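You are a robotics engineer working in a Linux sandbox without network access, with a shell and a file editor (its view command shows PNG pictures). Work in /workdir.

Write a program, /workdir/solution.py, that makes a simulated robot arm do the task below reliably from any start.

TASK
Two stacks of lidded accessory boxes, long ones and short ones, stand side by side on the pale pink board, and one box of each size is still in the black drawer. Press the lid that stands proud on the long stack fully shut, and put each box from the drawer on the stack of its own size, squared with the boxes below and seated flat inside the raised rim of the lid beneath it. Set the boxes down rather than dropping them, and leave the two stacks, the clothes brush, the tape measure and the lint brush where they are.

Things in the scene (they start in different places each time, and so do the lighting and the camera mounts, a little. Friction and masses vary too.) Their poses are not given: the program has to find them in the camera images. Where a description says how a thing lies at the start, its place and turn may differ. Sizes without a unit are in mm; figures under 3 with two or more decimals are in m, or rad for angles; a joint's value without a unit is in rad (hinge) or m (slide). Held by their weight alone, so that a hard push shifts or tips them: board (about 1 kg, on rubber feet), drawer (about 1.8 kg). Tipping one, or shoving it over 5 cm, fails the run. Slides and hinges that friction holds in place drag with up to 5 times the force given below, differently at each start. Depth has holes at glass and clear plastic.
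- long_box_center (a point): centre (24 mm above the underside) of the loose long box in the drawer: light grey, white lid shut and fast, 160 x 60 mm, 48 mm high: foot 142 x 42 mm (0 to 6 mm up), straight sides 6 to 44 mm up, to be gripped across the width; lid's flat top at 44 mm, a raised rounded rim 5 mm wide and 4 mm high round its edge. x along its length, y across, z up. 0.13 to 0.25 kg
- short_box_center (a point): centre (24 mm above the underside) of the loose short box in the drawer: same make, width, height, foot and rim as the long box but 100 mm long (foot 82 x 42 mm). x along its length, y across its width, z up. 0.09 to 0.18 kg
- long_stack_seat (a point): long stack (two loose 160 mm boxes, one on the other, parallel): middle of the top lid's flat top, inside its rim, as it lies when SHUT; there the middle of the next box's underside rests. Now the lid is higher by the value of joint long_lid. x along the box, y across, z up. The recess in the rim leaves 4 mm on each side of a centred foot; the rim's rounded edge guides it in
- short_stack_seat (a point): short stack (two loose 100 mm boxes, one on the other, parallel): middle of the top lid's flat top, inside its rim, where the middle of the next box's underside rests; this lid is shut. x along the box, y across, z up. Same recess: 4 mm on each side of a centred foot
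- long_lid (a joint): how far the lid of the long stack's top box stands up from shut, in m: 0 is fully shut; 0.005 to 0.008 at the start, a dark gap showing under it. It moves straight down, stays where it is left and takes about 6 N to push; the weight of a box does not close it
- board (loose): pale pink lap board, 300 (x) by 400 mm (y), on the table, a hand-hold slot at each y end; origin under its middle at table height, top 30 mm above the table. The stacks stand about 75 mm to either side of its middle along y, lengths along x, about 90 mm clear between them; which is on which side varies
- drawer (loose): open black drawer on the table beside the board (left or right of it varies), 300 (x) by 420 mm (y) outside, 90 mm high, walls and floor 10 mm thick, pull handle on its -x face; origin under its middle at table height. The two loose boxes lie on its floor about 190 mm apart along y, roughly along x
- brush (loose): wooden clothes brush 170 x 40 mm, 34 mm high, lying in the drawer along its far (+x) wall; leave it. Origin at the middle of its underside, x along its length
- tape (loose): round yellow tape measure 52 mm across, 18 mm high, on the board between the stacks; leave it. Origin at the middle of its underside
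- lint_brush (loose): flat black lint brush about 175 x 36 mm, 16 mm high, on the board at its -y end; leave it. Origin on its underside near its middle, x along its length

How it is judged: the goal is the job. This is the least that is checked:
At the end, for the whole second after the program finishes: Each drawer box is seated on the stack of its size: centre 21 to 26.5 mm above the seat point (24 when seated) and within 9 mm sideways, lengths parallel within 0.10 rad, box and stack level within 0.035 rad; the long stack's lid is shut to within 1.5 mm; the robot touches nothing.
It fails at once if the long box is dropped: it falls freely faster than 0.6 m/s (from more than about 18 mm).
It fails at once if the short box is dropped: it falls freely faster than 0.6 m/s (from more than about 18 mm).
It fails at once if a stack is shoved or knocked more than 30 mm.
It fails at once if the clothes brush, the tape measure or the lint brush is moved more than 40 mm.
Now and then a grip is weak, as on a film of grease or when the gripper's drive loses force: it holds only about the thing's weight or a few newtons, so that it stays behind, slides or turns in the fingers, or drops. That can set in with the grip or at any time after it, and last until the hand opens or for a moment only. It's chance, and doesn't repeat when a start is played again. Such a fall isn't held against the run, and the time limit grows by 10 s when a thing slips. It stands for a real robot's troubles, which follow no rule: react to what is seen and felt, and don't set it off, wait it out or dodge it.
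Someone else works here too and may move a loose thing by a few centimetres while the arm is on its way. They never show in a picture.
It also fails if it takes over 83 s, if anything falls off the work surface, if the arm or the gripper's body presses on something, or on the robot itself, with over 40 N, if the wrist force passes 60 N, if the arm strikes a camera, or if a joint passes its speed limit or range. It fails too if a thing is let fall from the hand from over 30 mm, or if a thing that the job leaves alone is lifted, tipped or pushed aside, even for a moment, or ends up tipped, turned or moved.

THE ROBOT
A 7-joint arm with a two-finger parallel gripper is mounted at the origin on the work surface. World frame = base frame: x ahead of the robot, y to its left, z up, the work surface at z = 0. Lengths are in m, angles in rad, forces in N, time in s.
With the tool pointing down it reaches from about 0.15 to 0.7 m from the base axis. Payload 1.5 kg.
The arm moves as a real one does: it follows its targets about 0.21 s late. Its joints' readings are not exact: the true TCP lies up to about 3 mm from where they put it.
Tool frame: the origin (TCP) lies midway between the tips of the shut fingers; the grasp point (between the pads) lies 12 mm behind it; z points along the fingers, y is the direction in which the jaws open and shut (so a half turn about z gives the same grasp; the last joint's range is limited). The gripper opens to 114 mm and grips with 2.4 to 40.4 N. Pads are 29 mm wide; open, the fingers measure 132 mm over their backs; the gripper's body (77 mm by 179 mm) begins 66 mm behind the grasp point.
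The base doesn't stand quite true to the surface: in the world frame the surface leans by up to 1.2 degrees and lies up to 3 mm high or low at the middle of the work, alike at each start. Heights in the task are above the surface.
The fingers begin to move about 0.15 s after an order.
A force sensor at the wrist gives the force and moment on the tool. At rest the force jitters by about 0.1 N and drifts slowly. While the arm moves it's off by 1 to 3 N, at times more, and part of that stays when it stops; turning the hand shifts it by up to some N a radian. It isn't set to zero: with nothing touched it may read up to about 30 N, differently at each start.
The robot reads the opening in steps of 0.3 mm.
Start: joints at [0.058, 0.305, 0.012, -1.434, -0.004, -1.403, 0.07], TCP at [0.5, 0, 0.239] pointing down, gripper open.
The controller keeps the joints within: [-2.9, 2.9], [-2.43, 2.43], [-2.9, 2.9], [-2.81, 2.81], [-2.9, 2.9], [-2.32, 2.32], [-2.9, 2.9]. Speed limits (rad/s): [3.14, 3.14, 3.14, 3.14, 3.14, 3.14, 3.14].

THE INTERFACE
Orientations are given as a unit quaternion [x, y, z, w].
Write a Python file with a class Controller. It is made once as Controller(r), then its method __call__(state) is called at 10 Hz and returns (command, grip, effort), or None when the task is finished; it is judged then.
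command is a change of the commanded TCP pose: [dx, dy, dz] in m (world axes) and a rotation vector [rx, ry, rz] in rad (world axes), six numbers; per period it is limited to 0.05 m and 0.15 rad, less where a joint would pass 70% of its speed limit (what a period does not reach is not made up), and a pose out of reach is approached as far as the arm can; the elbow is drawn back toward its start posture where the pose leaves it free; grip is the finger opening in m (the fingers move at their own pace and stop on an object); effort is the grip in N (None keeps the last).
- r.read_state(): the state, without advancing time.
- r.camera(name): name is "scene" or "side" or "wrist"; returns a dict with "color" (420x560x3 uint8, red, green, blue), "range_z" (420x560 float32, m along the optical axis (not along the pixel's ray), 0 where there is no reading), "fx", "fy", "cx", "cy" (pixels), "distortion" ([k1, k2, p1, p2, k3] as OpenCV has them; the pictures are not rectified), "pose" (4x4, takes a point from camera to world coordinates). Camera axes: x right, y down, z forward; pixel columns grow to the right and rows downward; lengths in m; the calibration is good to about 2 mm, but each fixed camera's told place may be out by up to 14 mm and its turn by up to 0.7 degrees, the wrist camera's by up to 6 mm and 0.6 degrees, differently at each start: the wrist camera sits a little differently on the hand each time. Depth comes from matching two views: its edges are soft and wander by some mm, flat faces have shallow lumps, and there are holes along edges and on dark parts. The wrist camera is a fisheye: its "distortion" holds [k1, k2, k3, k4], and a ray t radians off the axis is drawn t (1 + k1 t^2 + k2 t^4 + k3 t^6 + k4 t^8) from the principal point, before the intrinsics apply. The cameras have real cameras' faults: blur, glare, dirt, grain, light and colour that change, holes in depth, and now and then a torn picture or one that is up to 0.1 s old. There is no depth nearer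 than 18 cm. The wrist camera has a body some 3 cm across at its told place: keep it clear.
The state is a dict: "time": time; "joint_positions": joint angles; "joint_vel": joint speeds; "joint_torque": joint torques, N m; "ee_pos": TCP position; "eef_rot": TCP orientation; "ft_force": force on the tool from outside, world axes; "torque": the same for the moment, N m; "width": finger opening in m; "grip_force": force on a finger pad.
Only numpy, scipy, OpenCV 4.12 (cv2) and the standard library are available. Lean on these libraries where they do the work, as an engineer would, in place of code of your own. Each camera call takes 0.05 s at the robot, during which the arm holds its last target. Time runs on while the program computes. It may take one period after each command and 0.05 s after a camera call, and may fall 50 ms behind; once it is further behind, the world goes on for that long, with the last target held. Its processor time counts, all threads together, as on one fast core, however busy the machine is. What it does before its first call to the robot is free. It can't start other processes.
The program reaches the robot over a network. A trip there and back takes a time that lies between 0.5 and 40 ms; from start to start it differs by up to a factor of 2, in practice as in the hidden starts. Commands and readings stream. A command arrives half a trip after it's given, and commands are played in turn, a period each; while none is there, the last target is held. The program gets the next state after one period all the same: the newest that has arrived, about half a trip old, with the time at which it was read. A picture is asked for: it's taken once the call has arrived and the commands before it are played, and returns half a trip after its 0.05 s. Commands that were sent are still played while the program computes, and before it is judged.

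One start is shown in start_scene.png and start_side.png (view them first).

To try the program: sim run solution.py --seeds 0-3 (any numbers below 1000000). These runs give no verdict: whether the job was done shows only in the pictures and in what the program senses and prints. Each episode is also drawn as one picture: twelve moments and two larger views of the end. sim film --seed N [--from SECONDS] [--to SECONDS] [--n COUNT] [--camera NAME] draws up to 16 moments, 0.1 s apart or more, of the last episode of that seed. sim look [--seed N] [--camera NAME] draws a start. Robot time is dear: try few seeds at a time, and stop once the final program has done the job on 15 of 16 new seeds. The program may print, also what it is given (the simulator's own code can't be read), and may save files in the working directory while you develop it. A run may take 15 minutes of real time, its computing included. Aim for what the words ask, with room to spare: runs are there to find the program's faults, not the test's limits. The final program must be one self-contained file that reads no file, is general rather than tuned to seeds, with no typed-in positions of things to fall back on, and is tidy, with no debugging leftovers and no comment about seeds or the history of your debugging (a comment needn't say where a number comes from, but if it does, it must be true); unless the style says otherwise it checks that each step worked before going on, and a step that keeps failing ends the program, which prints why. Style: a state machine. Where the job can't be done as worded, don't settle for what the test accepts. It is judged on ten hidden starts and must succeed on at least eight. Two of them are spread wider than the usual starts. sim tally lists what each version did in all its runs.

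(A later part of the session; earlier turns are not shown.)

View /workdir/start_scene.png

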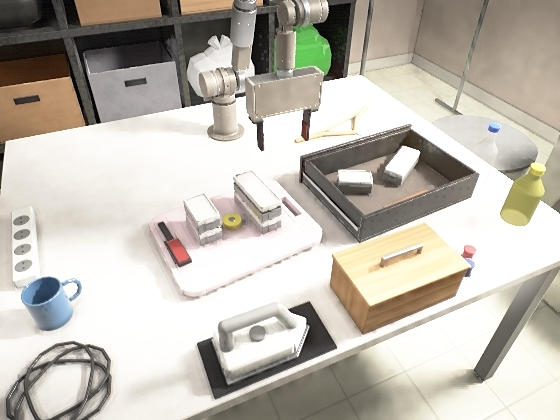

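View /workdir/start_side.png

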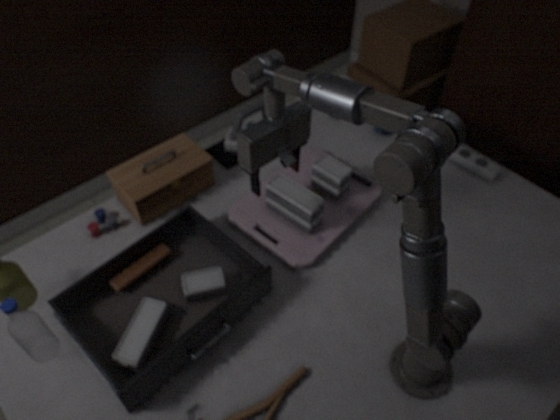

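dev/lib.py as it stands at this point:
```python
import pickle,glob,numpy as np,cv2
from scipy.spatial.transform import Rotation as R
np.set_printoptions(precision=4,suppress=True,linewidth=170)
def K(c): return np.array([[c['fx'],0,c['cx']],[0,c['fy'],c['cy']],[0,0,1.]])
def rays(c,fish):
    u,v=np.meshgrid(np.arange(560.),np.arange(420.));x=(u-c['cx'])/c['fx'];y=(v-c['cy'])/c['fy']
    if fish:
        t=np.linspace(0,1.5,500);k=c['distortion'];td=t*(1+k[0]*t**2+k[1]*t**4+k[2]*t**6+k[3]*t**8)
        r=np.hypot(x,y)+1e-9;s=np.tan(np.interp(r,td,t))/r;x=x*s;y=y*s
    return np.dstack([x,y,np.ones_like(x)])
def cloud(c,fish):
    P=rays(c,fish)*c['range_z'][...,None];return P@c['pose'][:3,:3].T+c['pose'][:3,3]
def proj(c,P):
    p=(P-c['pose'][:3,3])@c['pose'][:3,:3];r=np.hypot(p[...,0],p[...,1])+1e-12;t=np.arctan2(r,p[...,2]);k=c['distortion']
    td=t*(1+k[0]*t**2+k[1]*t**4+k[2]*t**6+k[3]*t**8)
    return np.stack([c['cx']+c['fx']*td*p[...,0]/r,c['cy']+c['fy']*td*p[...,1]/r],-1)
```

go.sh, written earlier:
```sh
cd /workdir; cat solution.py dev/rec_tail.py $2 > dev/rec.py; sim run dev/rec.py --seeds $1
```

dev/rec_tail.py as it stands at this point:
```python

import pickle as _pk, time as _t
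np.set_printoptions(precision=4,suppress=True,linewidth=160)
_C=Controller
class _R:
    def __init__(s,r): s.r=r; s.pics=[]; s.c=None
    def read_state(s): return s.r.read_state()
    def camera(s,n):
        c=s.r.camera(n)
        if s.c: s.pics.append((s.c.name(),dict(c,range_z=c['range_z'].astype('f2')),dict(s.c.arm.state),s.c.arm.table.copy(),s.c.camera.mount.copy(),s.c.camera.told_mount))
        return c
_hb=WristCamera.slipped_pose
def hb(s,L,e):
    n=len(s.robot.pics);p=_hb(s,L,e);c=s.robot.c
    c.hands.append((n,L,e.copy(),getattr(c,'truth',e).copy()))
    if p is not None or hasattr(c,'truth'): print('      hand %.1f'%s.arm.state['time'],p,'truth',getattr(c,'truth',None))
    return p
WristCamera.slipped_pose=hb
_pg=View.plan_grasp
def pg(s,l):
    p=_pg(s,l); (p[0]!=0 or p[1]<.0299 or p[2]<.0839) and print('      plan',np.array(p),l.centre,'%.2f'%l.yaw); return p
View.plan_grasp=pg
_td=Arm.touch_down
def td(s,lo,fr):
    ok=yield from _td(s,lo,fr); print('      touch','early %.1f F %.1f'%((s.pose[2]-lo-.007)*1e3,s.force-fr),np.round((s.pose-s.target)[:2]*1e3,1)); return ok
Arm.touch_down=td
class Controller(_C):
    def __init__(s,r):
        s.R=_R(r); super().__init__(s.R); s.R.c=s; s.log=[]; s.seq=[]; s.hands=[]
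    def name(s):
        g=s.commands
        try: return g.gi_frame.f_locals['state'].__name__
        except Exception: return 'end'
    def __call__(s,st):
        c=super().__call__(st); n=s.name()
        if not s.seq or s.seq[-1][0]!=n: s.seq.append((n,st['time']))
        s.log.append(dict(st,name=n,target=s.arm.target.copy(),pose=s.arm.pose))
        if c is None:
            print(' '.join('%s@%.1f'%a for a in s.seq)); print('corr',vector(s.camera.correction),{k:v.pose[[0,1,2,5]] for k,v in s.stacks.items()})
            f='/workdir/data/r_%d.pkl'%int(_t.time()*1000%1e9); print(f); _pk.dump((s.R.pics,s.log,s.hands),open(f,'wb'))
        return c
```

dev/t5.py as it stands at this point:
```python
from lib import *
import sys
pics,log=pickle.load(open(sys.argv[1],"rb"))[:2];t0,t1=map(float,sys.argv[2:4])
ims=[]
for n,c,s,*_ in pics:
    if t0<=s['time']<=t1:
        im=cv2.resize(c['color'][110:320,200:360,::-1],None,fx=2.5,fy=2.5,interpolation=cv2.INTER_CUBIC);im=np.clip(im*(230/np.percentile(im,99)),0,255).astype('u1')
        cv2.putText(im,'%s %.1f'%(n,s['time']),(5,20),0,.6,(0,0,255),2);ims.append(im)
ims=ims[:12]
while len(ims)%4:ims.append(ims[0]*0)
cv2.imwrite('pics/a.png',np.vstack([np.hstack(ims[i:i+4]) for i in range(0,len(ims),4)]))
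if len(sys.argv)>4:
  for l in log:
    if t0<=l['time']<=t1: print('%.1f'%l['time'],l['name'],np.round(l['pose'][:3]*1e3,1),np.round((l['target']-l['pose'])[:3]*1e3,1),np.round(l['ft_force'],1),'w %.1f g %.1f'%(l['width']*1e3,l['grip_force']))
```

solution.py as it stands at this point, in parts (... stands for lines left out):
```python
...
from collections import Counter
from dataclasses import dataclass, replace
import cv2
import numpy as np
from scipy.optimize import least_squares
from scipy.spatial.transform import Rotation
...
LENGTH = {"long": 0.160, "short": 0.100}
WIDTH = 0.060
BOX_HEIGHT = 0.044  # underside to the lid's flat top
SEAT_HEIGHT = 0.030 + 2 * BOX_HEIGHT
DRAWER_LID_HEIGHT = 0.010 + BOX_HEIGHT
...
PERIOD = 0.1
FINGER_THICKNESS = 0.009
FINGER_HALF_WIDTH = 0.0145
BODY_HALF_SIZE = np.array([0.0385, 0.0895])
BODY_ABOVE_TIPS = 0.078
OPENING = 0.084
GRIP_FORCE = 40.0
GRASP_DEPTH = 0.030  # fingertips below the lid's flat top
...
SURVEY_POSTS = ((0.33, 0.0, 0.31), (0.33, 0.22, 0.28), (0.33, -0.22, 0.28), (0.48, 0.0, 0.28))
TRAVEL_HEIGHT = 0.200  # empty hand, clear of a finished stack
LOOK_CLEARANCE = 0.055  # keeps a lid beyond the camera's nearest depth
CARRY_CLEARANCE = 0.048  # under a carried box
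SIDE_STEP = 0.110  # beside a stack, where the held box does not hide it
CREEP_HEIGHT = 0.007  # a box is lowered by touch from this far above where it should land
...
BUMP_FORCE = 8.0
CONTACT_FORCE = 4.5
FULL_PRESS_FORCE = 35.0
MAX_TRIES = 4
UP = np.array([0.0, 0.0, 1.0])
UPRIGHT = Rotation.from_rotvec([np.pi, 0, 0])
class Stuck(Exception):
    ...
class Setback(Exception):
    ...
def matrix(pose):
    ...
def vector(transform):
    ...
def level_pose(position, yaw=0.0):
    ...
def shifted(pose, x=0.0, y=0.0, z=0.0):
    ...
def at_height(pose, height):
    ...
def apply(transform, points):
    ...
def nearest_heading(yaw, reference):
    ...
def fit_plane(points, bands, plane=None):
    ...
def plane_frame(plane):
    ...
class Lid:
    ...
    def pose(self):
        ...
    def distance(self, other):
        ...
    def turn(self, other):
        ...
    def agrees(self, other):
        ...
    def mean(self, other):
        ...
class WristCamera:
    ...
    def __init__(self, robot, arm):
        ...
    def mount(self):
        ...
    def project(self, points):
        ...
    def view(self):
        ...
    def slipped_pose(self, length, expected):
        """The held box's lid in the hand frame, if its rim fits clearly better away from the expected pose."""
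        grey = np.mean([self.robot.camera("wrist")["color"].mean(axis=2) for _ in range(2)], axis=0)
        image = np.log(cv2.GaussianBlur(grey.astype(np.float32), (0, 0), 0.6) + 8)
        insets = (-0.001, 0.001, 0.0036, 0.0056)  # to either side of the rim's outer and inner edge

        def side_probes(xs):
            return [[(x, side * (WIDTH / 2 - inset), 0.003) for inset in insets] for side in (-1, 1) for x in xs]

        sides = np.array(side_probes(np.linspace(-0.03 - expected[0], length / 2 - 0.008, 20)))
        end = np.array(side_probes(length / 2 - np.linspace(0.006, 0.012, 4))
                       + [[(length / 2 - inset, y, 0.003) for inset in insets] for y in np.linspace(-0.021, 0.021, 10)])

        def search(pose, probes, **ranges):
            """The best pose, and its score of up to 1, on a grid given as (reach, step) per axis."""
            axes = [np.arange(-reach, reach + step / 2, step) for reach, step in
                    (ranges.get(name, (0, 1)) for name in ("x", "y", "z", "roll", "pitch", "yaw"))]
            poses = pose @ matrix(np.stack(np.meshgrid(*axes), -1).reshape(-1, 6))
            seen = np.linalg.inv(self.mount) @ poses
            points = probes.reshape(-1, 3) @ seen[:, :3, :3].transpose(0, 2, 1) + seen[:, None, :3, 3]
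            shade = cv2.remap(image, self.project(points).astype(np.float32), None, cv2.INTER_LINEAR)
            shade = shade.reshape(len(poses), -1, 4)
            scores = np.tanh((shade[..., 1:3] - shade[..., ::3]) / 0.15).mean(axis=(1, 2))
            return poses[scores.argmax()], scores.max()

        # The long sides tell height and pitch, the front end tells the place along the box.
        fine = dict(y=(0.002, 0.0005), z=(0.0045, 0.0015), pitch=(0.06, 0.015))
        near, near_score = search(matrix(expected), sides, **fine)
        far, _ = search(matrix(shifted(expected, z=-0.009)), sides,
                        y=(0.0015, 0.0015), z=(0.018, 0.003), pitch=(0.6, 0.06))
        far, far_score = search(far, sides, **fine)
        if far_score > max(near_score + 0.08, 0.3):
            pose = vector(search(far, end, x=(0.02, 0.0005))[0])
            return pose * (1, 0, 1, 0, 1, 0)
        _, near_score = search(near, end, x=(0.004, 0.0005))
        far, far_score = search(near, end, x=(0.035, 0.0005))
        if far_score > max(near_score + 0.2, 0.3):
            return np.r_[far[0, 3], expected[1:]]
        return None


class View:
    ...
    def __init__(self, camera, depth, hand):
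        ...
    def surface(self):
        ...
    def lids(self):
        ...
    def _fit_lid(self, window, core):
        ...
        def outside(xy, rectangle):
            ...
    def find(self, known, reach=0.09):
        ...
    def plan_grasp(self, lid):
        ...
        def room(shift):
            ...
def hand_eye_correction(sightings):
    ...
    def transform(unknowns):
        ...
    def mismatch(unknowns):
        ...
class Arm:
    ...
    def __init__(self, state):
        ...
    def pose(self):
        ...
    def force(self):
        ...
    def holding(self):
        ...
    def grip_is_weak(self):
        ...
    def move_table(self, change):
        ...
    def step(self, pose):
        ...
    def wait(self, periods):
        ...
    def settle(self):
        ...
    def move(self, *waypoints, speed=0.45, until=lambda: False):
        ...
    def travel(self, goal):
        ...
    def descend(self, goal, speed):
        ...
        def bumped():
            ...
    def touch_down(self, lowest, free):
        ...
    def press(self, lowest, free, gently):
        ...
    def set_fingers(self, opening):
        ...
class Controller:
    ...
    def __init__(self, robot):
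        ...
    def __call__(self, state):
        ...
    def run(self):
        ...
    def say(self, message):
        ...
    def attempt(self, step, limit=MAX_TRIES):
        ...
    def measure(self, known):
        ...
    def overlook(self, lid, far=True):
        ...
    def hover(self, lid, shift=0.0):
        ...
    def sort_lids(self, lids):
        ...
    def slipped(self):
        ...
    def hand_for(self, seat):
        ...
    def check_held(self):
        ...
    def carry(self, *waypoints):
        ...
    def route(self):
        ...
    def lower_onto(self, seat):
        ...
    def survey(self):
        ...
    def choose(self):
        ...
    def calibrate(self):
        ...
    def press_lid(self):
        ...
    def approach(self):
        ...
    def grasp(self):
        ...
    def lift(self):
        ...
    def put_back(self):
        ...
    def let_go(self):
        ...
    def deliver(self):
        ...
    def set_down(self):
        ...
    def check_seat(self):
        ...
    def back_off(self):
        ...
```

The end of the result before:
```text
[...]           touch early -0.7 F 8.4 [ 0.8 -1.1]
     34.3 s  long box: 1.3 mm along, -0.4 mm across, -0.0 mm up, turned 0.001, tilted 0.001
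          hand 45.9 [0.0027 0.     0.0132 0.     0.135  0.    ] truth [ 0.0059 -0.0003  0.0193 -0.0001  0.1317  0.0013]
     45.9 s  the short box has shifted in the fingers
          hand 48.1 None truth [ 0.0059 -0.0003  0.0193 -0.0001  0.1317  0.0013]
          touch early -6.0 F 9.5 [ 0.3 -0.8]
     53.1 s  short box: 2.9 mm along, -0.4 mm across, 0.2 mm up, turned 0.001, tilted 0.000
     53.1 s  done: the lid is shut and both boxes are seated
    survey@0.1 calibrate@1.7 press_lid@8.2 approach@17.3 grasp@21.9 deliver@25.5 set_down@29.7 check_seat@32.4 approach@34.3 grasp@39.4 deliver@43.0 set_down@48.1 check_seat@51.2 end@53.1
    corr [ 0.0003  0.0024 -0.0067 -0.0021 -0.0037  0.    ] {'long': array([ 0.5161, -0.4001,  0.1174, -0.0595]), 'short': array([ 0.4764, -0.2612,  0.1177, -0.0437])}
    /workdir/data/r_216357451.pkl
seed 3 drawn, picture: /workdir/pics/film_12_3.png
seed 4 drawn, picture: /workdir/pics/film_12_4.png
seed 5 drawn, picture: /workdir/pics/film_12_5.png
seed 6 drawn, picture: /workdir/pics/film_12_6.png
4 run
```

```bash
cd /workdir; sed -i 's/inset), 0.003) for inset/inset), 0) for inset/; s/inset, y, 0.003)/inset, y, 0)/' solution.py; grep -n "inset" solution.py; rm data/c0*; bash dev/go.sh 7-14
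```

```text
176:        insets = (-0.001, 0.001, 0.0036, 0.0056)  # to either side of the rim's outer and inner edge
179:            return [[(x, side * (WIDTH / 2 - inset), 0) for inset in insets] for side in (-1, 1) for x in xs]
183:                       + [[(length / 2 - inset, y, 0) for inset in insets] for y in np.linspace(-0.021, 0.021, 10)])
seed 7: ran (51.78 s)
  peaks (forces smoothed over 0.04 s; joint_speed as a share of its limit): {'wrist_N': 24.51, 'joint_speed': 0.48}
  printed:
     16.3 s  the lid is shut
          touch early 0.7 F 12.0 [ 0.  -0.4]
     34.3 s  long box: 0.8 mm along, -0.0 mm across, 0.0 mm up, turned 0.002, tilted 0.000
          touch early 0.4 F 13.6 [ 0.1 -0.3]
     50.4 s  short box: -0.3 mm along, 0.2 mm across, -0.1 mm up, turned 0.004, tilted 0.003
     50.4 s  done: the lid is shut and both boxes are seated
    survey@0.1 calibrate@1.7 press_lid@7.0 approach@16.3 grasp@21.4 lift@23.3 deliver@25.3 set_down@30.4 check_seat@32.7 approach@34.3 grasp@38.7 lift@40.7 deliver@42.7 set_down@46.3 check_seat@48.6 end@50.4
    corr [ 0.0008 -0.0017 -0.0027  0.0031 -0.0064  0.    ] {'long': array([ 0.5873,  0.2921,  0.1174, -0.4586]), 'short': array([ 0.5245,  0.1611,  0.1184, -0.3508])}
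    /workdir/data/r_216531182.pkl
seed 8: ran (54.04 s)
  peaks (forces smoothed over 0.04 s; joint_speed as a share of its limit): {'wrist_N': 23.57, 'joint_speed': 0.56}
  printed:
     17.4 s  the lid is shut
          touch early 0.2 F 13.1 [ 0.1 -0.6]
     34.9 s  short box: 0.4 mm along, -0.7 mm across, 0.2 mm up, turned 0.001, tilted 0.002
          touch early -0.5 F 14.2 [ 0.2 -0.5]
     52.7 s  long box: 0.8 mm along, -0.6 mm across, 0.1 mm up, turned 0.001, tilted 0.001
     52.7 s  done: the lid is shut and both boxes are seated
    survey@0.1 calibrate@1.7 press_lid@8.6 approach@17.4 grasp@22.0 lift@23.9 deliver@26.0 set_down@30.0 check_seat@32.3 approach@34.9 grasp@39.9 lift@41.9 deliver@43.9 set_down@48.5 check_seat@50.9 end@52.7
    corr [ 0.0015 -0.001  -0.0026  0.0066 -0.0017 -0.    ] {'long': array([ 0.521 , -0.2632,  0.1184,  0.0094]), 'short': array([ 0.511 , -0.4056,  0.1182,  0.0182])}
    /workdir/data/r_216535628.pkl
seed 9: ran (53.46 s)
  peaks (forces smoothed over 0.04 s; joint_speed as a share of its limit): {'wrist_N': 24.53, 'joint_speed': 0.69}
  printed:
     17.4 s  the lid is shut
          plan [0.     0.0267 0.084 ] [ 0.4327 -0.0818  0.0557] 0.95
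          touch early 0.6 F 10.0 [ 0.1 -0.3]
     34.4 s  short box: 0.7 mm along, -0.0 mm across, 0.1 mm up, turned 0.007, tilted 0.000
          touch early 0.6 F 12.5 [ 0.1 -0.3]
     52.1 s  long box: -0.8 mm along, 0.0 mm across, 0.1 mm up, turned 0.003, tilted 0.001
     52.1 s  done: the lid is shut and both boxes are seated
    survey@0.1 calibrate@1.7 press_lid@8.2 approach@17.4 grasp@21.9 lift@23.9 deliver@25.9 set_down@30.4 check_seat@32.6 approach@34.4 grasp@39.6 lift@41.6 deliver@43.6 set_down@48.0 check_seat@50.3 end@52.1
    corr [-0.0003  0.0029 -0.0028  0.003   0.0061  0.    ] {'long': array([ 0.6032,  0.2368,  0.1187, -0.2822]), 'short': array([ 0.6131,  0.3799,  0.1183, -0.2383])}
    /workdir/data/r_216528547.pkl
seed 10: ran (54.1 s)
  peaks (forces smoothed over 0.04 s; joint_speed as a share of its limit): {'wrist_N': 19.16, 'joint_speed': 0.45}
  printed:
     17.4 s  the lid is shut
          touch early -0.2 F 12.3 [-0.  -0.5]
     35.7 s  long box: 1.1 mm along, -0.1 mm across, 0.0 mm up, turned 0.001, tilted 0.002
          touch early 0.5 F 15.9 [ 0.1 -0.2]
     52.7 s  short box: 0.3 mm along, 0.2 mm across, 0.3 mm up, turned 0.001, tilted 0.002
     52.7 s  done: the lid is shut and both boxes are seated
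    survey@0.1 calibrate@1.7 press_lid@8.8 approach@17.4 grasp@22.9 lift@24.8 deliver@26.9 set_down@31.5 check_seat@33.8 approach@35.7 grasp@40.1 lift@42.0 deliver@44.0 set_down@48.5 check_seat@50.9 end@52.7
    corr [ 0.0033 -0.0033  0.0005 -0.0041 -0.0005 -0.    ] {'short': array([ 0.5937, -0.1   ,  0.1177, -0.106 ]), 'long': array([ 0.5845, -0.2488,  0.118 , -0.049 ])}
    /workdir/data/r_216532563.pkl
seed 11: ran (54.53 s, 0.05 s of it while the program computed)
  peaks (forces smoothed over 0.04 s; joint_speed as a share of its limit): {'wrist_N': 24.76, 'joint_speed': 0.67}
  printed:
     16.7 s  the lid is shut
          touch early -0.2 F 13.9 [ 0.  -0.4]
     35.0 s  long box: 1.1 mm along, 0.0 mm across, 0.1 mm up, turned 0.006, tilted 0.000
          touch early -0.6 F 12.6 [ 0.1 -0.4]
     53.1 s  short box: 0.2 mm along, 0.1 mm across, 0.0 mm up, turned 0.018, tilted 0.001
     53.1 s  done: the lid is shut and both boxes are seated
    survey@0.1 calibrate@1.7 press_lid@8.3 approach@16.7 grasp@22.1 lift@24.0 deliver@26.1 set_down@30.6 check_seat@32.9 approach@35.0 grasp@40.4 lift@42.4 deliver@44.4 set_down@48.9 check_seat@51.2 end@53.1
    corr [ 0.005   0.003  -0.0003  0.0097 -0.0021  0.    ] {'short': array([ 0.4252, -0.2814,  0.118 , -0.239 ]), 'long': array([ 0.3673, -0.4225,  0.1178, -0.2464])}
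    /workdir/data/r_216693848.pkl
seed 12: ran (53.94 s)
  peaks (forces smoothed over 0.04 s; joint_speed as a share of its limit): {'wrist_N': 20.79, 'joint_speed': 0.48}
  printed:
     16.8 s  the lid is shut
          touch early -0.0 F 13.4 [ 0.  -0.4]
     35.1 s  long box: 0.2 mm along, -0.4 mm across, 0.0 mm up, turned 0.002, tilted 0.004
          touch early -0.0 F 14.5 [ 0.  -0.3]
     52.6 s  short box: -0.8 mm along, -0.3 mm across, 0.2 mm up, turned 0.008, tilted 0.003
     52.6 s  done: the lid is shut and both boxes are seated
    survey@0.1 calibrate@1.7 press_lid@7.7 approach@16.8 grasp@21.7 lift@23.7 deliver@25.7 set_down@31.0 check_seat@33.4 approach@35.1 grasp@40.3 lift@42.3 deliver@44.3 set_down@48.5 check_seat@50.8 end@52.6
    corr [-0.0016  0.0001 -0.0059 -0.0038 -0.002   0.    ] {'long': array([0.4625, 0.2529, 0.1174, 0.1111]), 'short': array([0.461 , 0.1068, 0.1178, 0.1646])}
    /workdir/data/r_216696542.pkl
seed 13: stopped at 81.50 s: the program stopped with an error, or used up its computing time (81.5 s)
  peaks (forces smoothed over 0.04 s; joint_speed as a share of its limit): {'wrist_N': 24.66, 'joint_speed': 0.47}
  printed:
    Traceback (most recent call last):
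      File "/workdir/dev/rec.py", line 874, in __call__
        f='/workdir/data/r_%d.pkl'%int(_t.time()*1000%1e9); print(f); _pk.dump((s.R.pics,s.log,s.hands),open(f,'wb'))
                                                                      ~~~~~~~~^^^^^^^^^^^^^^^^^^^^^^^^^^^^^^^^^^^^^^^
    OSError: [Errno 27] File too large
     16.9 s  the lid is shut
          touch early 0.3 F 11.4 [-0.2 -0.4]
     33.8 s  long box: -0.4 mm along, 0.1 mm across, -0.0 mm up, turned 0.001, tilted 0.000
          hand 48.5 [ 0.0049  0.      0.0254  0.     -0.27    0.    ] truth None
     48.5 s  the short box has shifted in the fingers
          touch early 2.8 F 10.8 [-0.3 -0.4]
     54.1 s  short box: -9.6 mm along, 0.7 mm across, 2.2 mm up, turned 0.015, tilted 0.052
     58.4 s  no good grip on the short box
          hand 66.6 [ 0.0041 -0.      0.0263  0.     -0.195   0.    ] truth None
     66.6 s  the short box has shifted in the fingers
     66.6 s  the grip on the short box is weak
          touch early 1.5 F 11.9 [-0.3 -0.4]
          hand 76.8 [ 0.0032  0.      0.0261  0.     -0.195   0.    ] truth None
     76.8 s  the short box has shifted in the fingers
     76.8 s  no good grip on the short box
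     81.4 s  giving up: could not seat the short box in 4 tries
    survey@0.1 calibrate@1.7 press_lid@7.4 approach@16.9 grasp@21.2 lift@23.3 deliver@25.3 set_down@29.7 check_seat@32.0 approach@33.8 grasp@38.9 lift@40.9 deliver@42.9 set_down@48.5 check_seat@52.4 approach@54.1 grasp@56.4 let_go@58.4 approach@59.7 grasp@63.0 lift@65.0 put_back@66.6 let_go@70.4 approach@71.6 grasp@74.8 let_go@76.8 approach@78.1 end@81.4
    corr [ 0.0002  0.0039 -0.0045  0.006   0.0055  0.    ] {'long': array([ 0.588 ,  0.3179,  0.1173, -0.1703]), 'short': array([ 0.5535,  0.1795,  0.1179, -0.1087])}
    /workdir/data/r_216771508.pkl
seed 14: ran (52.83 s)
  peaks (forces smoothed over 0.04 s; joint_speed as a share of its limit): {'wrist_N': 23.88, 'joint_speed': 0.47}
  printed:
     16.8 s  the lid is shut
          touch early 0.6 F 11.9 [ 0.  -0.4]
     34.0 s  long box: -0.5 mm along, -0.4 mm across, 0.0 mm up, turned 0.002, tilted 0.001
          touch early 0.4 F 12.7 [ 0.1 -0.2]
     51.5 s  short box: -0.6 mm along, -0.4 mm across, 0.2 mm up, turned 0.001, tilted 0.002
     51.5 s  done: the lid is shut and both boxes are seated
    survey@0.1 calibrate@1.7 press_lid@7.8 approach@16.8 grasp@21.7 lift@23.7 deliver@25.7 set_down@29.9 check_seat@32.3 approach@34.0 grasp@39.1 lift@41.1 deliver@43.1 set_down@47.4 check_seat@49.7 end@51.5
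    corr [ 0.0024  0.0015 -0.0023 -0.0033  0.0016  0.    ] {'short': array([0.5027, 0.2705, 0.1183, 0.0121]), 'long': array([0.4838, 0.4223, 0.1178, 0.072 ])}
    /workdir/data/r_216701380.pkl
seed 7 drawn, picture: /workdir/pics/film_20_7.png
seed 8 drawn, picture: /workdir/pics/film_20_8.png
seed 9 drawn, picture: /workdir/pics/film_20_9.png
seed 10 drawn, picture: /workdir/pics/film_20_10.png
seed 11 drawn, picture: /workdir/pics/film_20_11.png
seed 12 drawn, picture: /workdir/pics/film_20_12.png
seed 13 drawn, picture: /workdir/pics/film_20_13.png
seed 14 drawn, picture: /workdir/pics/film_20_14.png
8 run
```

```bash
cd /workdir; rm data/r_216771508.pkl; python3 - <<'E'
s=open('dev/rec_tail.py').read()
s=s.replace("dict(c,range_z=c['range_z'].astype('f2'))","dict(c,range_z=None if sys._getframe(1).f_code.co_name!='view' else c['range_z'].astype('f2'),color=c['color'] if sys._getframe(1).f_code.co_name!='view' else cv2.imencode('.jpg',c['color'])[1])").replace("import pickle as _pk,","import sys, pickle as _pk,")
open('dev/rec_tail.py','w').write(s)
s=open('dev/t5.py').read()
s=s.replace("    if t0<=s['time']<=t1:\n        im","    if t0<=s['time']<=t1 and c['color'].ndim==3:\n        im")
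open('dev/t5.py','w').write(s)
E
bash dev/go.sh 13 | tee /tmp/o; python3 dev/t5.py $(grep -o '/workdir/data.*pkl' /tmp/o) 39 70
```

View /workdir/pics/a.png

```text
seed 13: stopped at 83.00 s: out of time (83.0 s)
  peaks (forces smoothed over 0.04 s; joint_speed as a share of its limit): {'wrist_N': 24.66, 'joint_speed': 0.47}
  printed:
     16.9 s  the lid is shut
          touch early 0.3 F 11.4 [-0.2 -0.4]
     33.8 s  long box: -0.4 mm along, 0.1 mm across, -0.0 mm up, turned 0.001, tilted 0.000
          hand 48.5 [ 0.0049  0.      0.0254  0.     -0.27    0.    ] truth None
     48.5 s  the short box has shifted in the fingers
          touch early 2.8 F 10.8 [-0.3 -0.4]
     54.1 s  short box: -9.7 mm along, 0.7 mm across, 2.2 mm up, turned 0.015, tilted 0.052
          hand 60.0 [ 0.004   0.      0.0248  0.     -0.225   0.    ] truth None
     60.0 s  the short box has shifted in the fingers
     60.0 s  the grip on the short box is weak
          touch early 1.0 F 10.0 [-0.2 -0.4]
          hand 71.7 [ 0.003   0.      0.0246  0.     -0.225   0.    ] truth None
     71.7 s  the short box has shifted in the fingers
     71.7 s  the grip on the short box is weak
          touch early 0.8 F 10.2 [-0.2 -0.4]
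seed 13 drawn, picture: /workdir/pics/film_21_13.png
1 run
Traceback (most recent call last):
  File "/workdir/dev/t5.py", line 3, in <module>
    pics,log=pickle.load(open(sys.argv[1],"rb"))[:2];t0,t1=map(float,sys.argv[2:4])
                         ~~~~^^^^^^^^^^^^^^^^^^
FileNotFoundError: [Errno 2] No such file or directory: '39'
```

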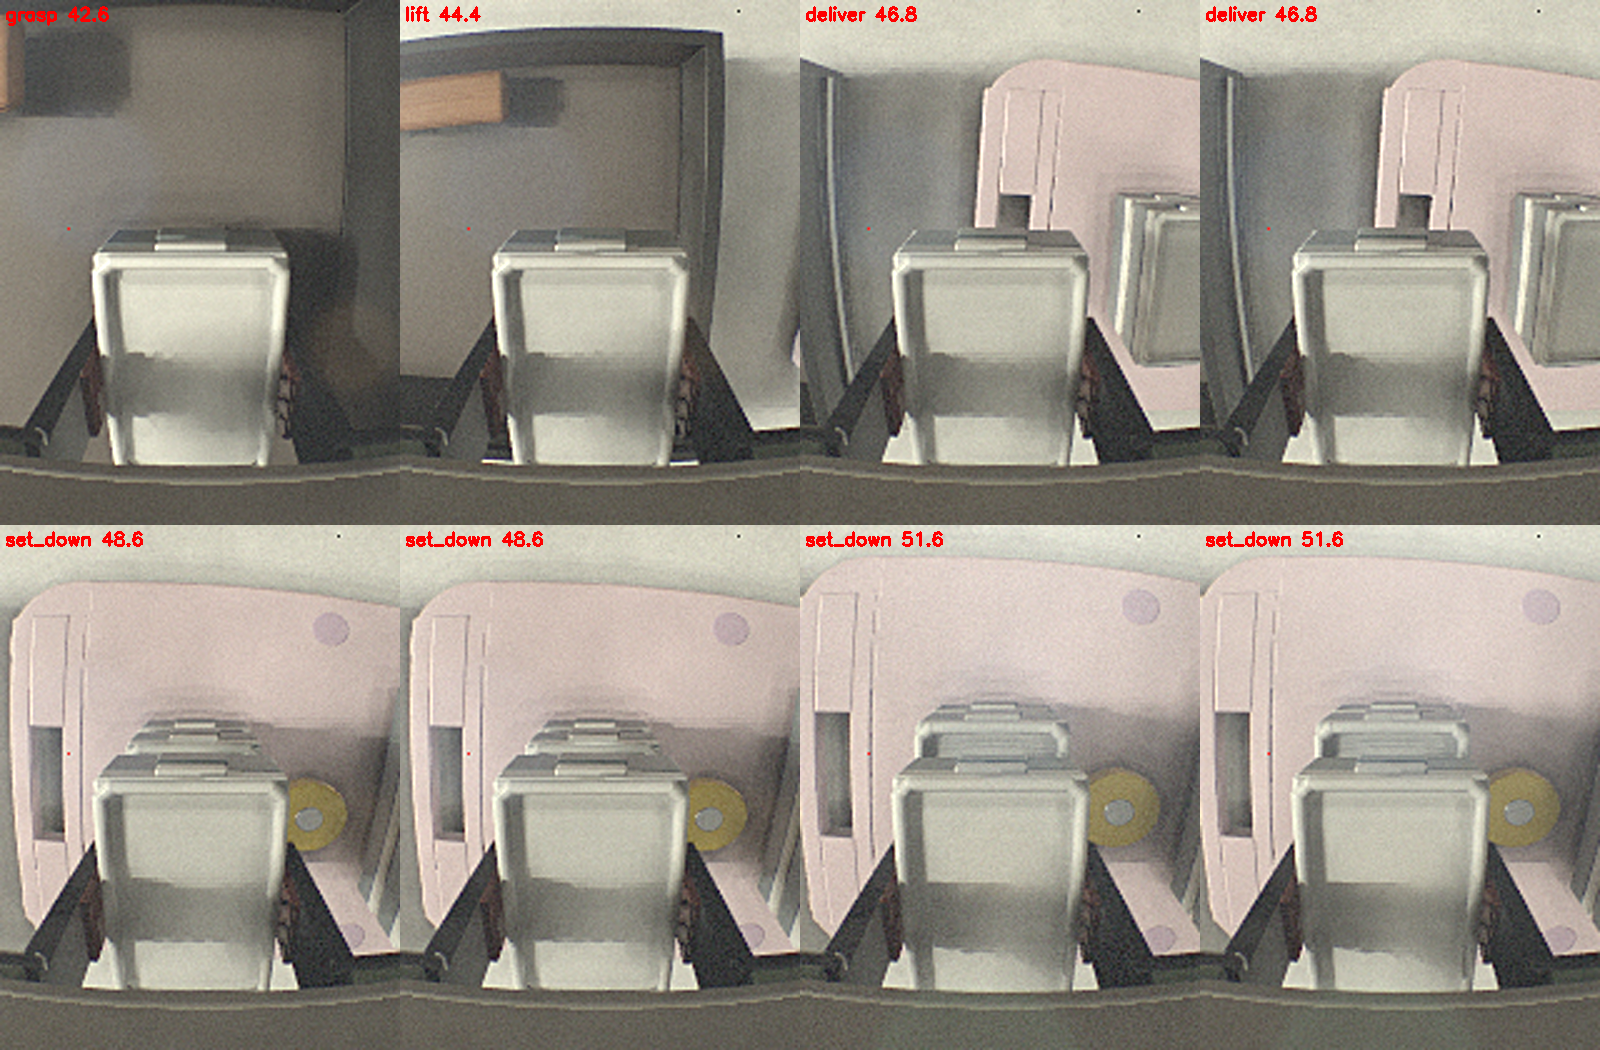

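```bash
cd /workdir; sed -i "s/        if c is None:/        if st['time']>globals().get('TMAX',82): c=None\n        if c is None:/" dev/rec_tail.py; echo "TMAX=60.5" > dev/tmax.py; bash dev/go.sh 13 dev/tmax.py | tee /tmp/o; python3 dev/t5.py $(grep -o '/workdir/data.*pkl' /tmp/o) 39 70
```

View /workdir/pics/a.png

```text
seed 13: ran (61.84 s)
  peaks (forces smoothed over 0.04 s; joint_speed as a share of its limit): {'wrist_N': 24.66, 'joint_speed': 0.47}
  printed:
     16.9 s  the lid is shut
          touch early 0.3 F 11.4 [-0.2 -0.4]
     33.8 s  long box: -0.4 mm along, 0.1 mm across, -0.0 mm up, turned 0.001, tilted 0.000
          hand 48.5 [ 0.0049  0.      0.0254  0.     -0.27    0.    ] truth None
     48.5 s  the short box has shifted in the fingers
          touch early 2.8 F 10.8 [-0.3 -0.4]
     54.1 s  short box: -9.7 mm along, 0.7 mm across, 2.2 mm up, turned 0.015, tilted 0.052
          hand 60.0 [ 0.004   0.      0.0248  0.     -0.225   0.    ] truth None
     60.0 s  the short box has shifted in the fingers
     60.0 s  the grip on the short box is weak
    survey@0.1 calibrate@1.7 press_lid@7.4 approach@16.9 grasp@21.2 lift@23.3 deliver@25.3 set_down@29.7 check_seat@32.0 approach@33.8 grasp@38.9 lift@40.9 deliver@42.9 set_down@48.5 check_seat@52.4 approach@54.1 grasp@56.4 lift@58.4 put_back@60.0
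    corr [ 0.0002  0.0039 -0.0045  0.006   0.0055  0.    ] {'long': array([ 0.588 ,  0.3179,  0.1173, -0.1703]), 'short': array([ 0.5535,  0.1795,  0.1179, -0.1087])}
    /workdir/data/r_217190428.pkl
seed 13 drawn, picture: /workdir/pics/film_22_13.png
1 run
```

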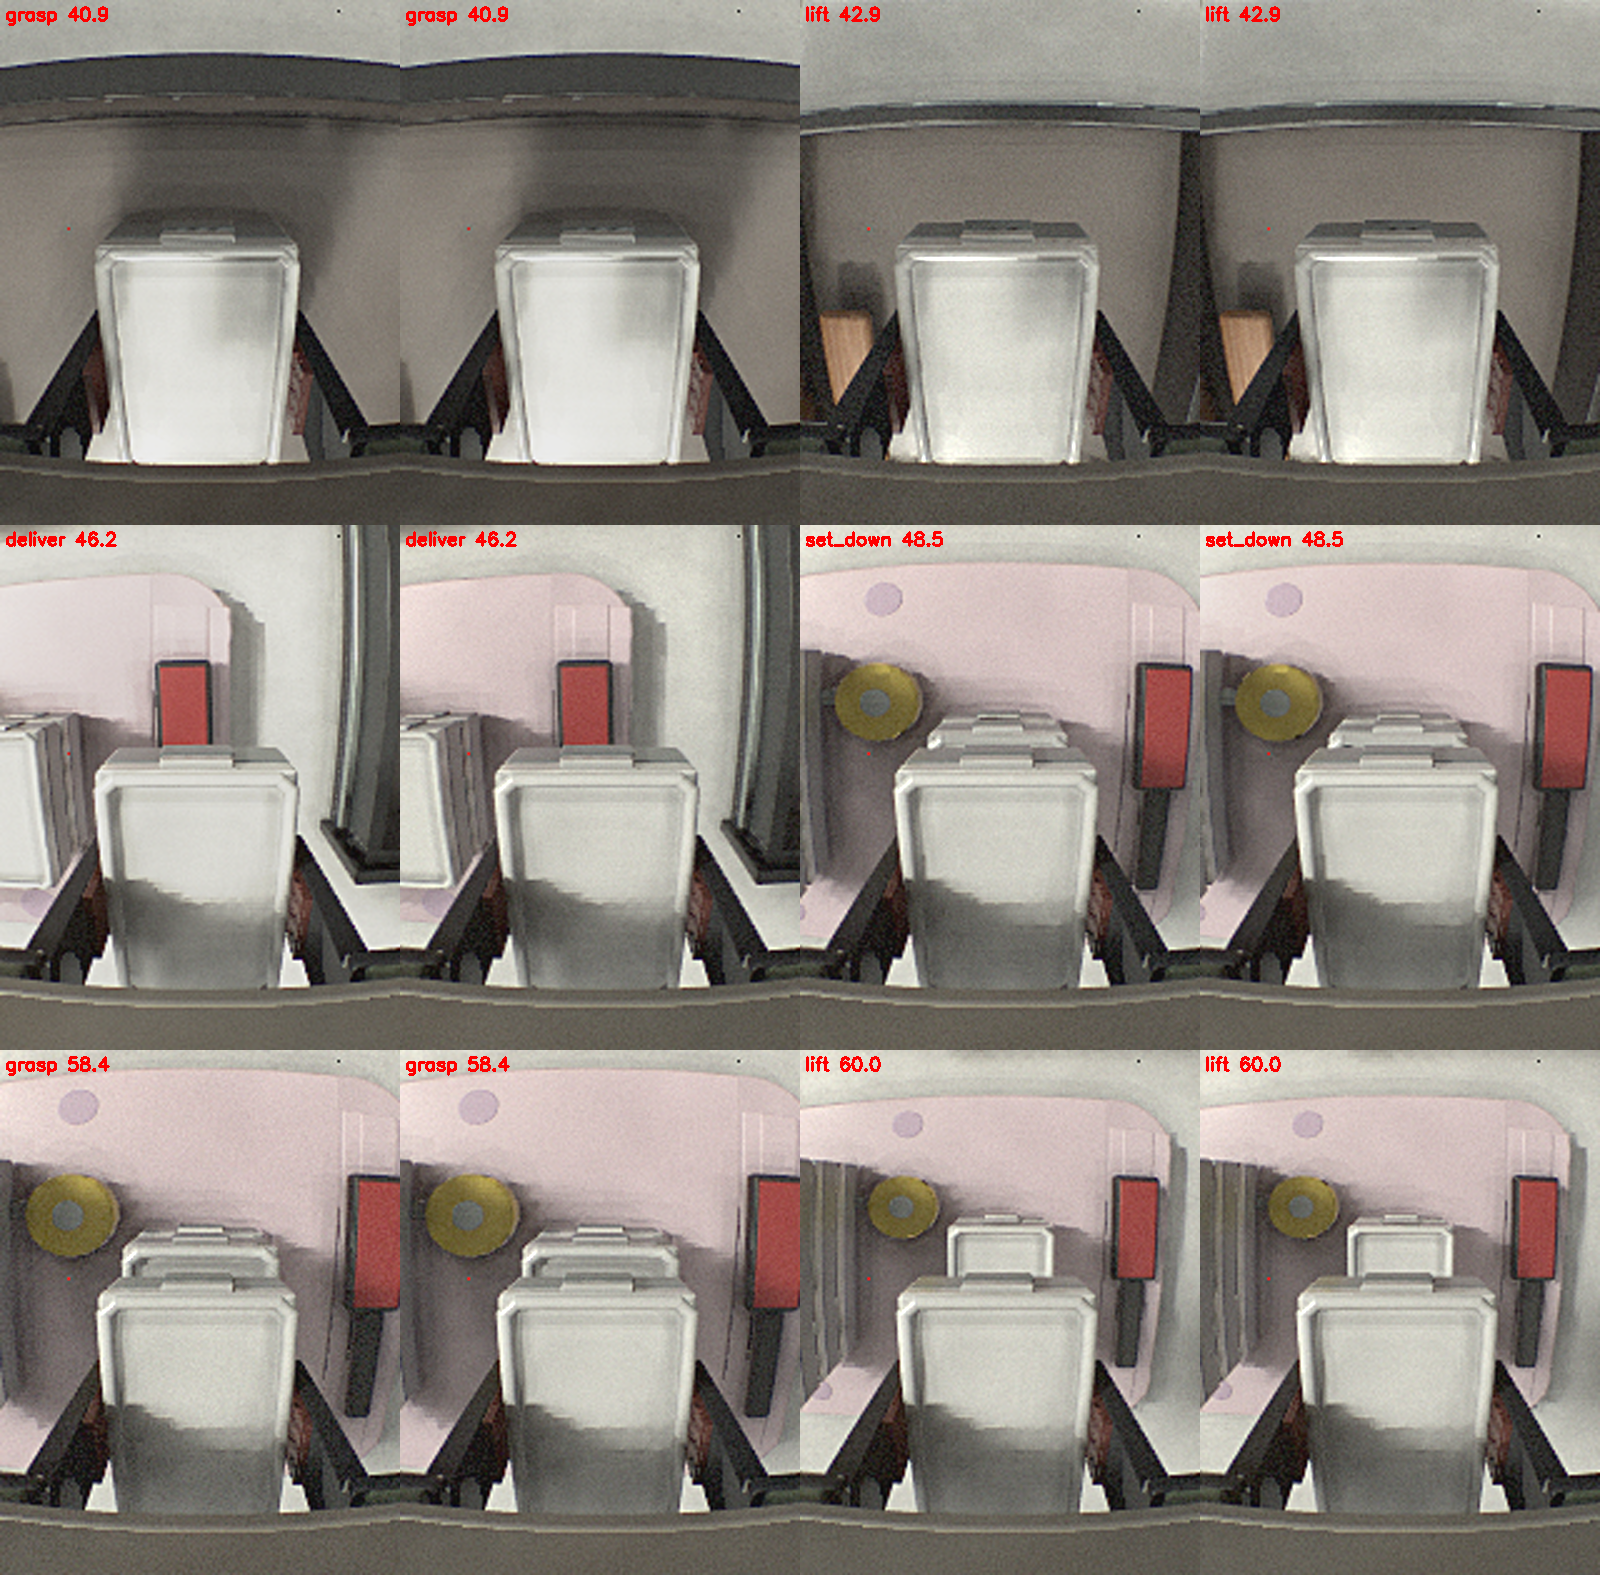

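```bash
cd /workdir; cat > dev/mk.py <<'E'
from lib import *
D=[]
for f in sorted(glob.glob('data/r_*')):
    d=pickle.load(open(f,'rb'))
    if len(d)<3:
        continue
    pics,log,hands=d;inj=f[7:13] in('216356','216354','216387','216357');prev=None
    for n,L,e,t in hands:
        if pics[n][0]=='grasp':prev=e
        if not inj or pics[n][0] in('grasp','lift') or (f[7:13]=='216387' and L==.1): t=prev
        g=np.mean([pics[i][1]['color'].mean(2) for i in(n,n+1)],0).astype('f4')
        c={k:v for k,v in pics[n][1].items() if k not in('color','range_z')}
        D.append(dict(f=f[7:16],name=pics[n][0],time=pics[n][2]['time'],L=L,truth=t,g=g,c=c,mount=pics[n][4]))
pickle.dump(D,open('data/hands.pkl','wb'));print(len(D))
E
python3 dev/mk.py
cat > dev/t6.py <<'E'
from lib import *
import sys;sys.path.insert(0,'/workdir')
from solution import matrix,vector,shifted,WIDTH
D=pickle.load(open('data/hands.pkl','rb'))
def est(d,expected,neg,eps,wend):
    length=d['L'];Kc=K(d['c']);dist=d['c']['distortion']
    image=np.log(cv2.GaussianBlur(d['g'],(0,0),.6)+8)
    insets=(-0.001, 0.001, 0.0036, 0.0056)
    probes=np.array([[(x, side*(WIDTH/2-i),0) for i in insets] for side in(-1,1) for x in np.linspace(-.03-expected[0],length/2-.008,16)]
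       +[[(length/2-i,y,.002) for i in insets] for y in np.linspace(-.021,.021,wend)])
    def search(pose,**ranges):
        axes=[np.arange(-r,r+s/2,s) for r,s in(ranges.get(n,(0,1)) for n in("x","y","z","roll","pitch","yaw"))]
        g=np.stack(np.meshgrid(*axes),-1).reshape(-1,6)+pose
        p=g.copy();p[:,0]+=(p[:,2]-.012)*np.tan(p[:,4])
        seen=np.linalg.inv(d['mount'])@matrix(p)
        pts=probes.reshape(-1,3)@seen[:,:3,:3].transpose(0,2,1)+seen[:,None,:3,3]
        uv=cv2.fisheye.distortPoints((pts[...,:2]/pts[...,2:]).reshape(1,-1,2),Kc,dist).reshape(len(p),-1,2).astype('f4')
        sh=cv2.remap(image,uv,None,cv2.INTER_LINEAR).reshape(len(p),-1,4)
        e=np.tanh((sh[...,1:3]-sh[...,::3])/eps);e[...,0]=np.maximum(e[...,0],-neg*e[...,0])
        s=e.mean((1,2));i=s.argmax();return g[i],p[i],s[i]
    e=expected.copy();e[0]-=(e[2]-.012)*np.tan(e[4])
    g,p0,s0=search(e,x=(.003,.001),y=(.0015,.00075),z=(.004,.002),pitch=(.04,.02))
    st=e.copy();st[2]=.018;st[4]=0
    g,p,s=search(st,x=(.003,.002),y=(.001,.001),z=(.018,.003),pitch=(.6,.05))
    g,p,s=search(g,x=(.002,.001),y=(.001,.0005),z=(.002,.002),pitch=(.04,.02))
    return s0,s,p
for neg,eps,wend in[(-1,.15,10),(.6,.15,10),(1,.15,10),(.6,.08,10),(.6,.25,10),(0,.15,10)]:
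    fa=[];tp=[];err=[]
    for d in D:
        t=d['truth']*(1,0,1,0,1,0);inj=abs(t[4])>.01
        s0,s,p=est(d,np.array([0,0,.03,0,0,0]) if inj else t,neg,eps,wend)
        (tp if inj else fa).append(s-s0);err.append((p-t)[[0,2,4]]*1e3)
    err=np.array(err);print(neg,eps,wend,'FA',np.sort(fa)[-6:],'TP',np.sort(tp)[:5],'\n    mean',err.mean(0),'sd',err.std(0),'max',abs(err).max(0),flush=True)
E
time python3 dev/t6.py
```

```text
84
-1 0.15 10 FA [0.0421 0.0452 0.0543 0.0896 0.1103 0.1123] TP [0.0721 0.1333 0.2236 0.2366 0.2467] 
    mean [ 0.9643  0.9537 -0.5837] sd [ 1.3847  2.7714 54.5419] max [  4.0887   6.4345 140.    ]
0.6 0.15 10 FA [0.0244 0.0258 0.0322 0.0471 0.1144 0.1181] TP [0.048  0.0526 0.1379 0.176  0.246 ] 
    mean [ 1.3566  1.7037 -0.3456] sd [ 1.1342  2.1773 44.6692] max [  4.0887   6.4345 155.2513]
1 0.15 10 FA [0.0292 0.0318 0.0405 0.0439 0.1106 0.1139] TP [0.0434 0.0533 0.1393 0.1797 0.2362] 
    mean [1.3503 2.1084 4.1782] sd [ 1.1693  1.8876 44.7746] max [  3.9508   6.4345 140.    ]
0.6 0.08 10 FA [0.0241 0.0259 0.0268 0.0782 0.1399 0.1459] TP [0.0498 0.0667 0.1311 0.1713 0.2393] 
    mean [1.1929 1.918  5.6068] sd [ 1.2095  2.4648 48.8913] max [  4.154    6.4345 158.3049]
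0.6 0.25 10 FA [0.0218 0.0227 0.028  0.0422 0.0624 0.0701] TP [0.0403 0.0435 0.1282 0.1618 0.2072] 
    mean [1.3376 1.537  0.4877] sd [ 1.0285  1.9525 33.9418] max [  4.0887   6.4345 110.    ]
0 0.15 10 FA [0.0216 0.0243 0.0291 0.0544 0.1123 0.1145] TP [0.0535 0.0621 0.1769 0.2121 0.2445] 
    mean [1.0509 1.3227 0.2497] sd [ 1.3501  2.5109 49.3928] max [  4.0887   6.4345 155.2513]

real	0m56.159s
user	0m52.306s
sys	0m4.516s
```

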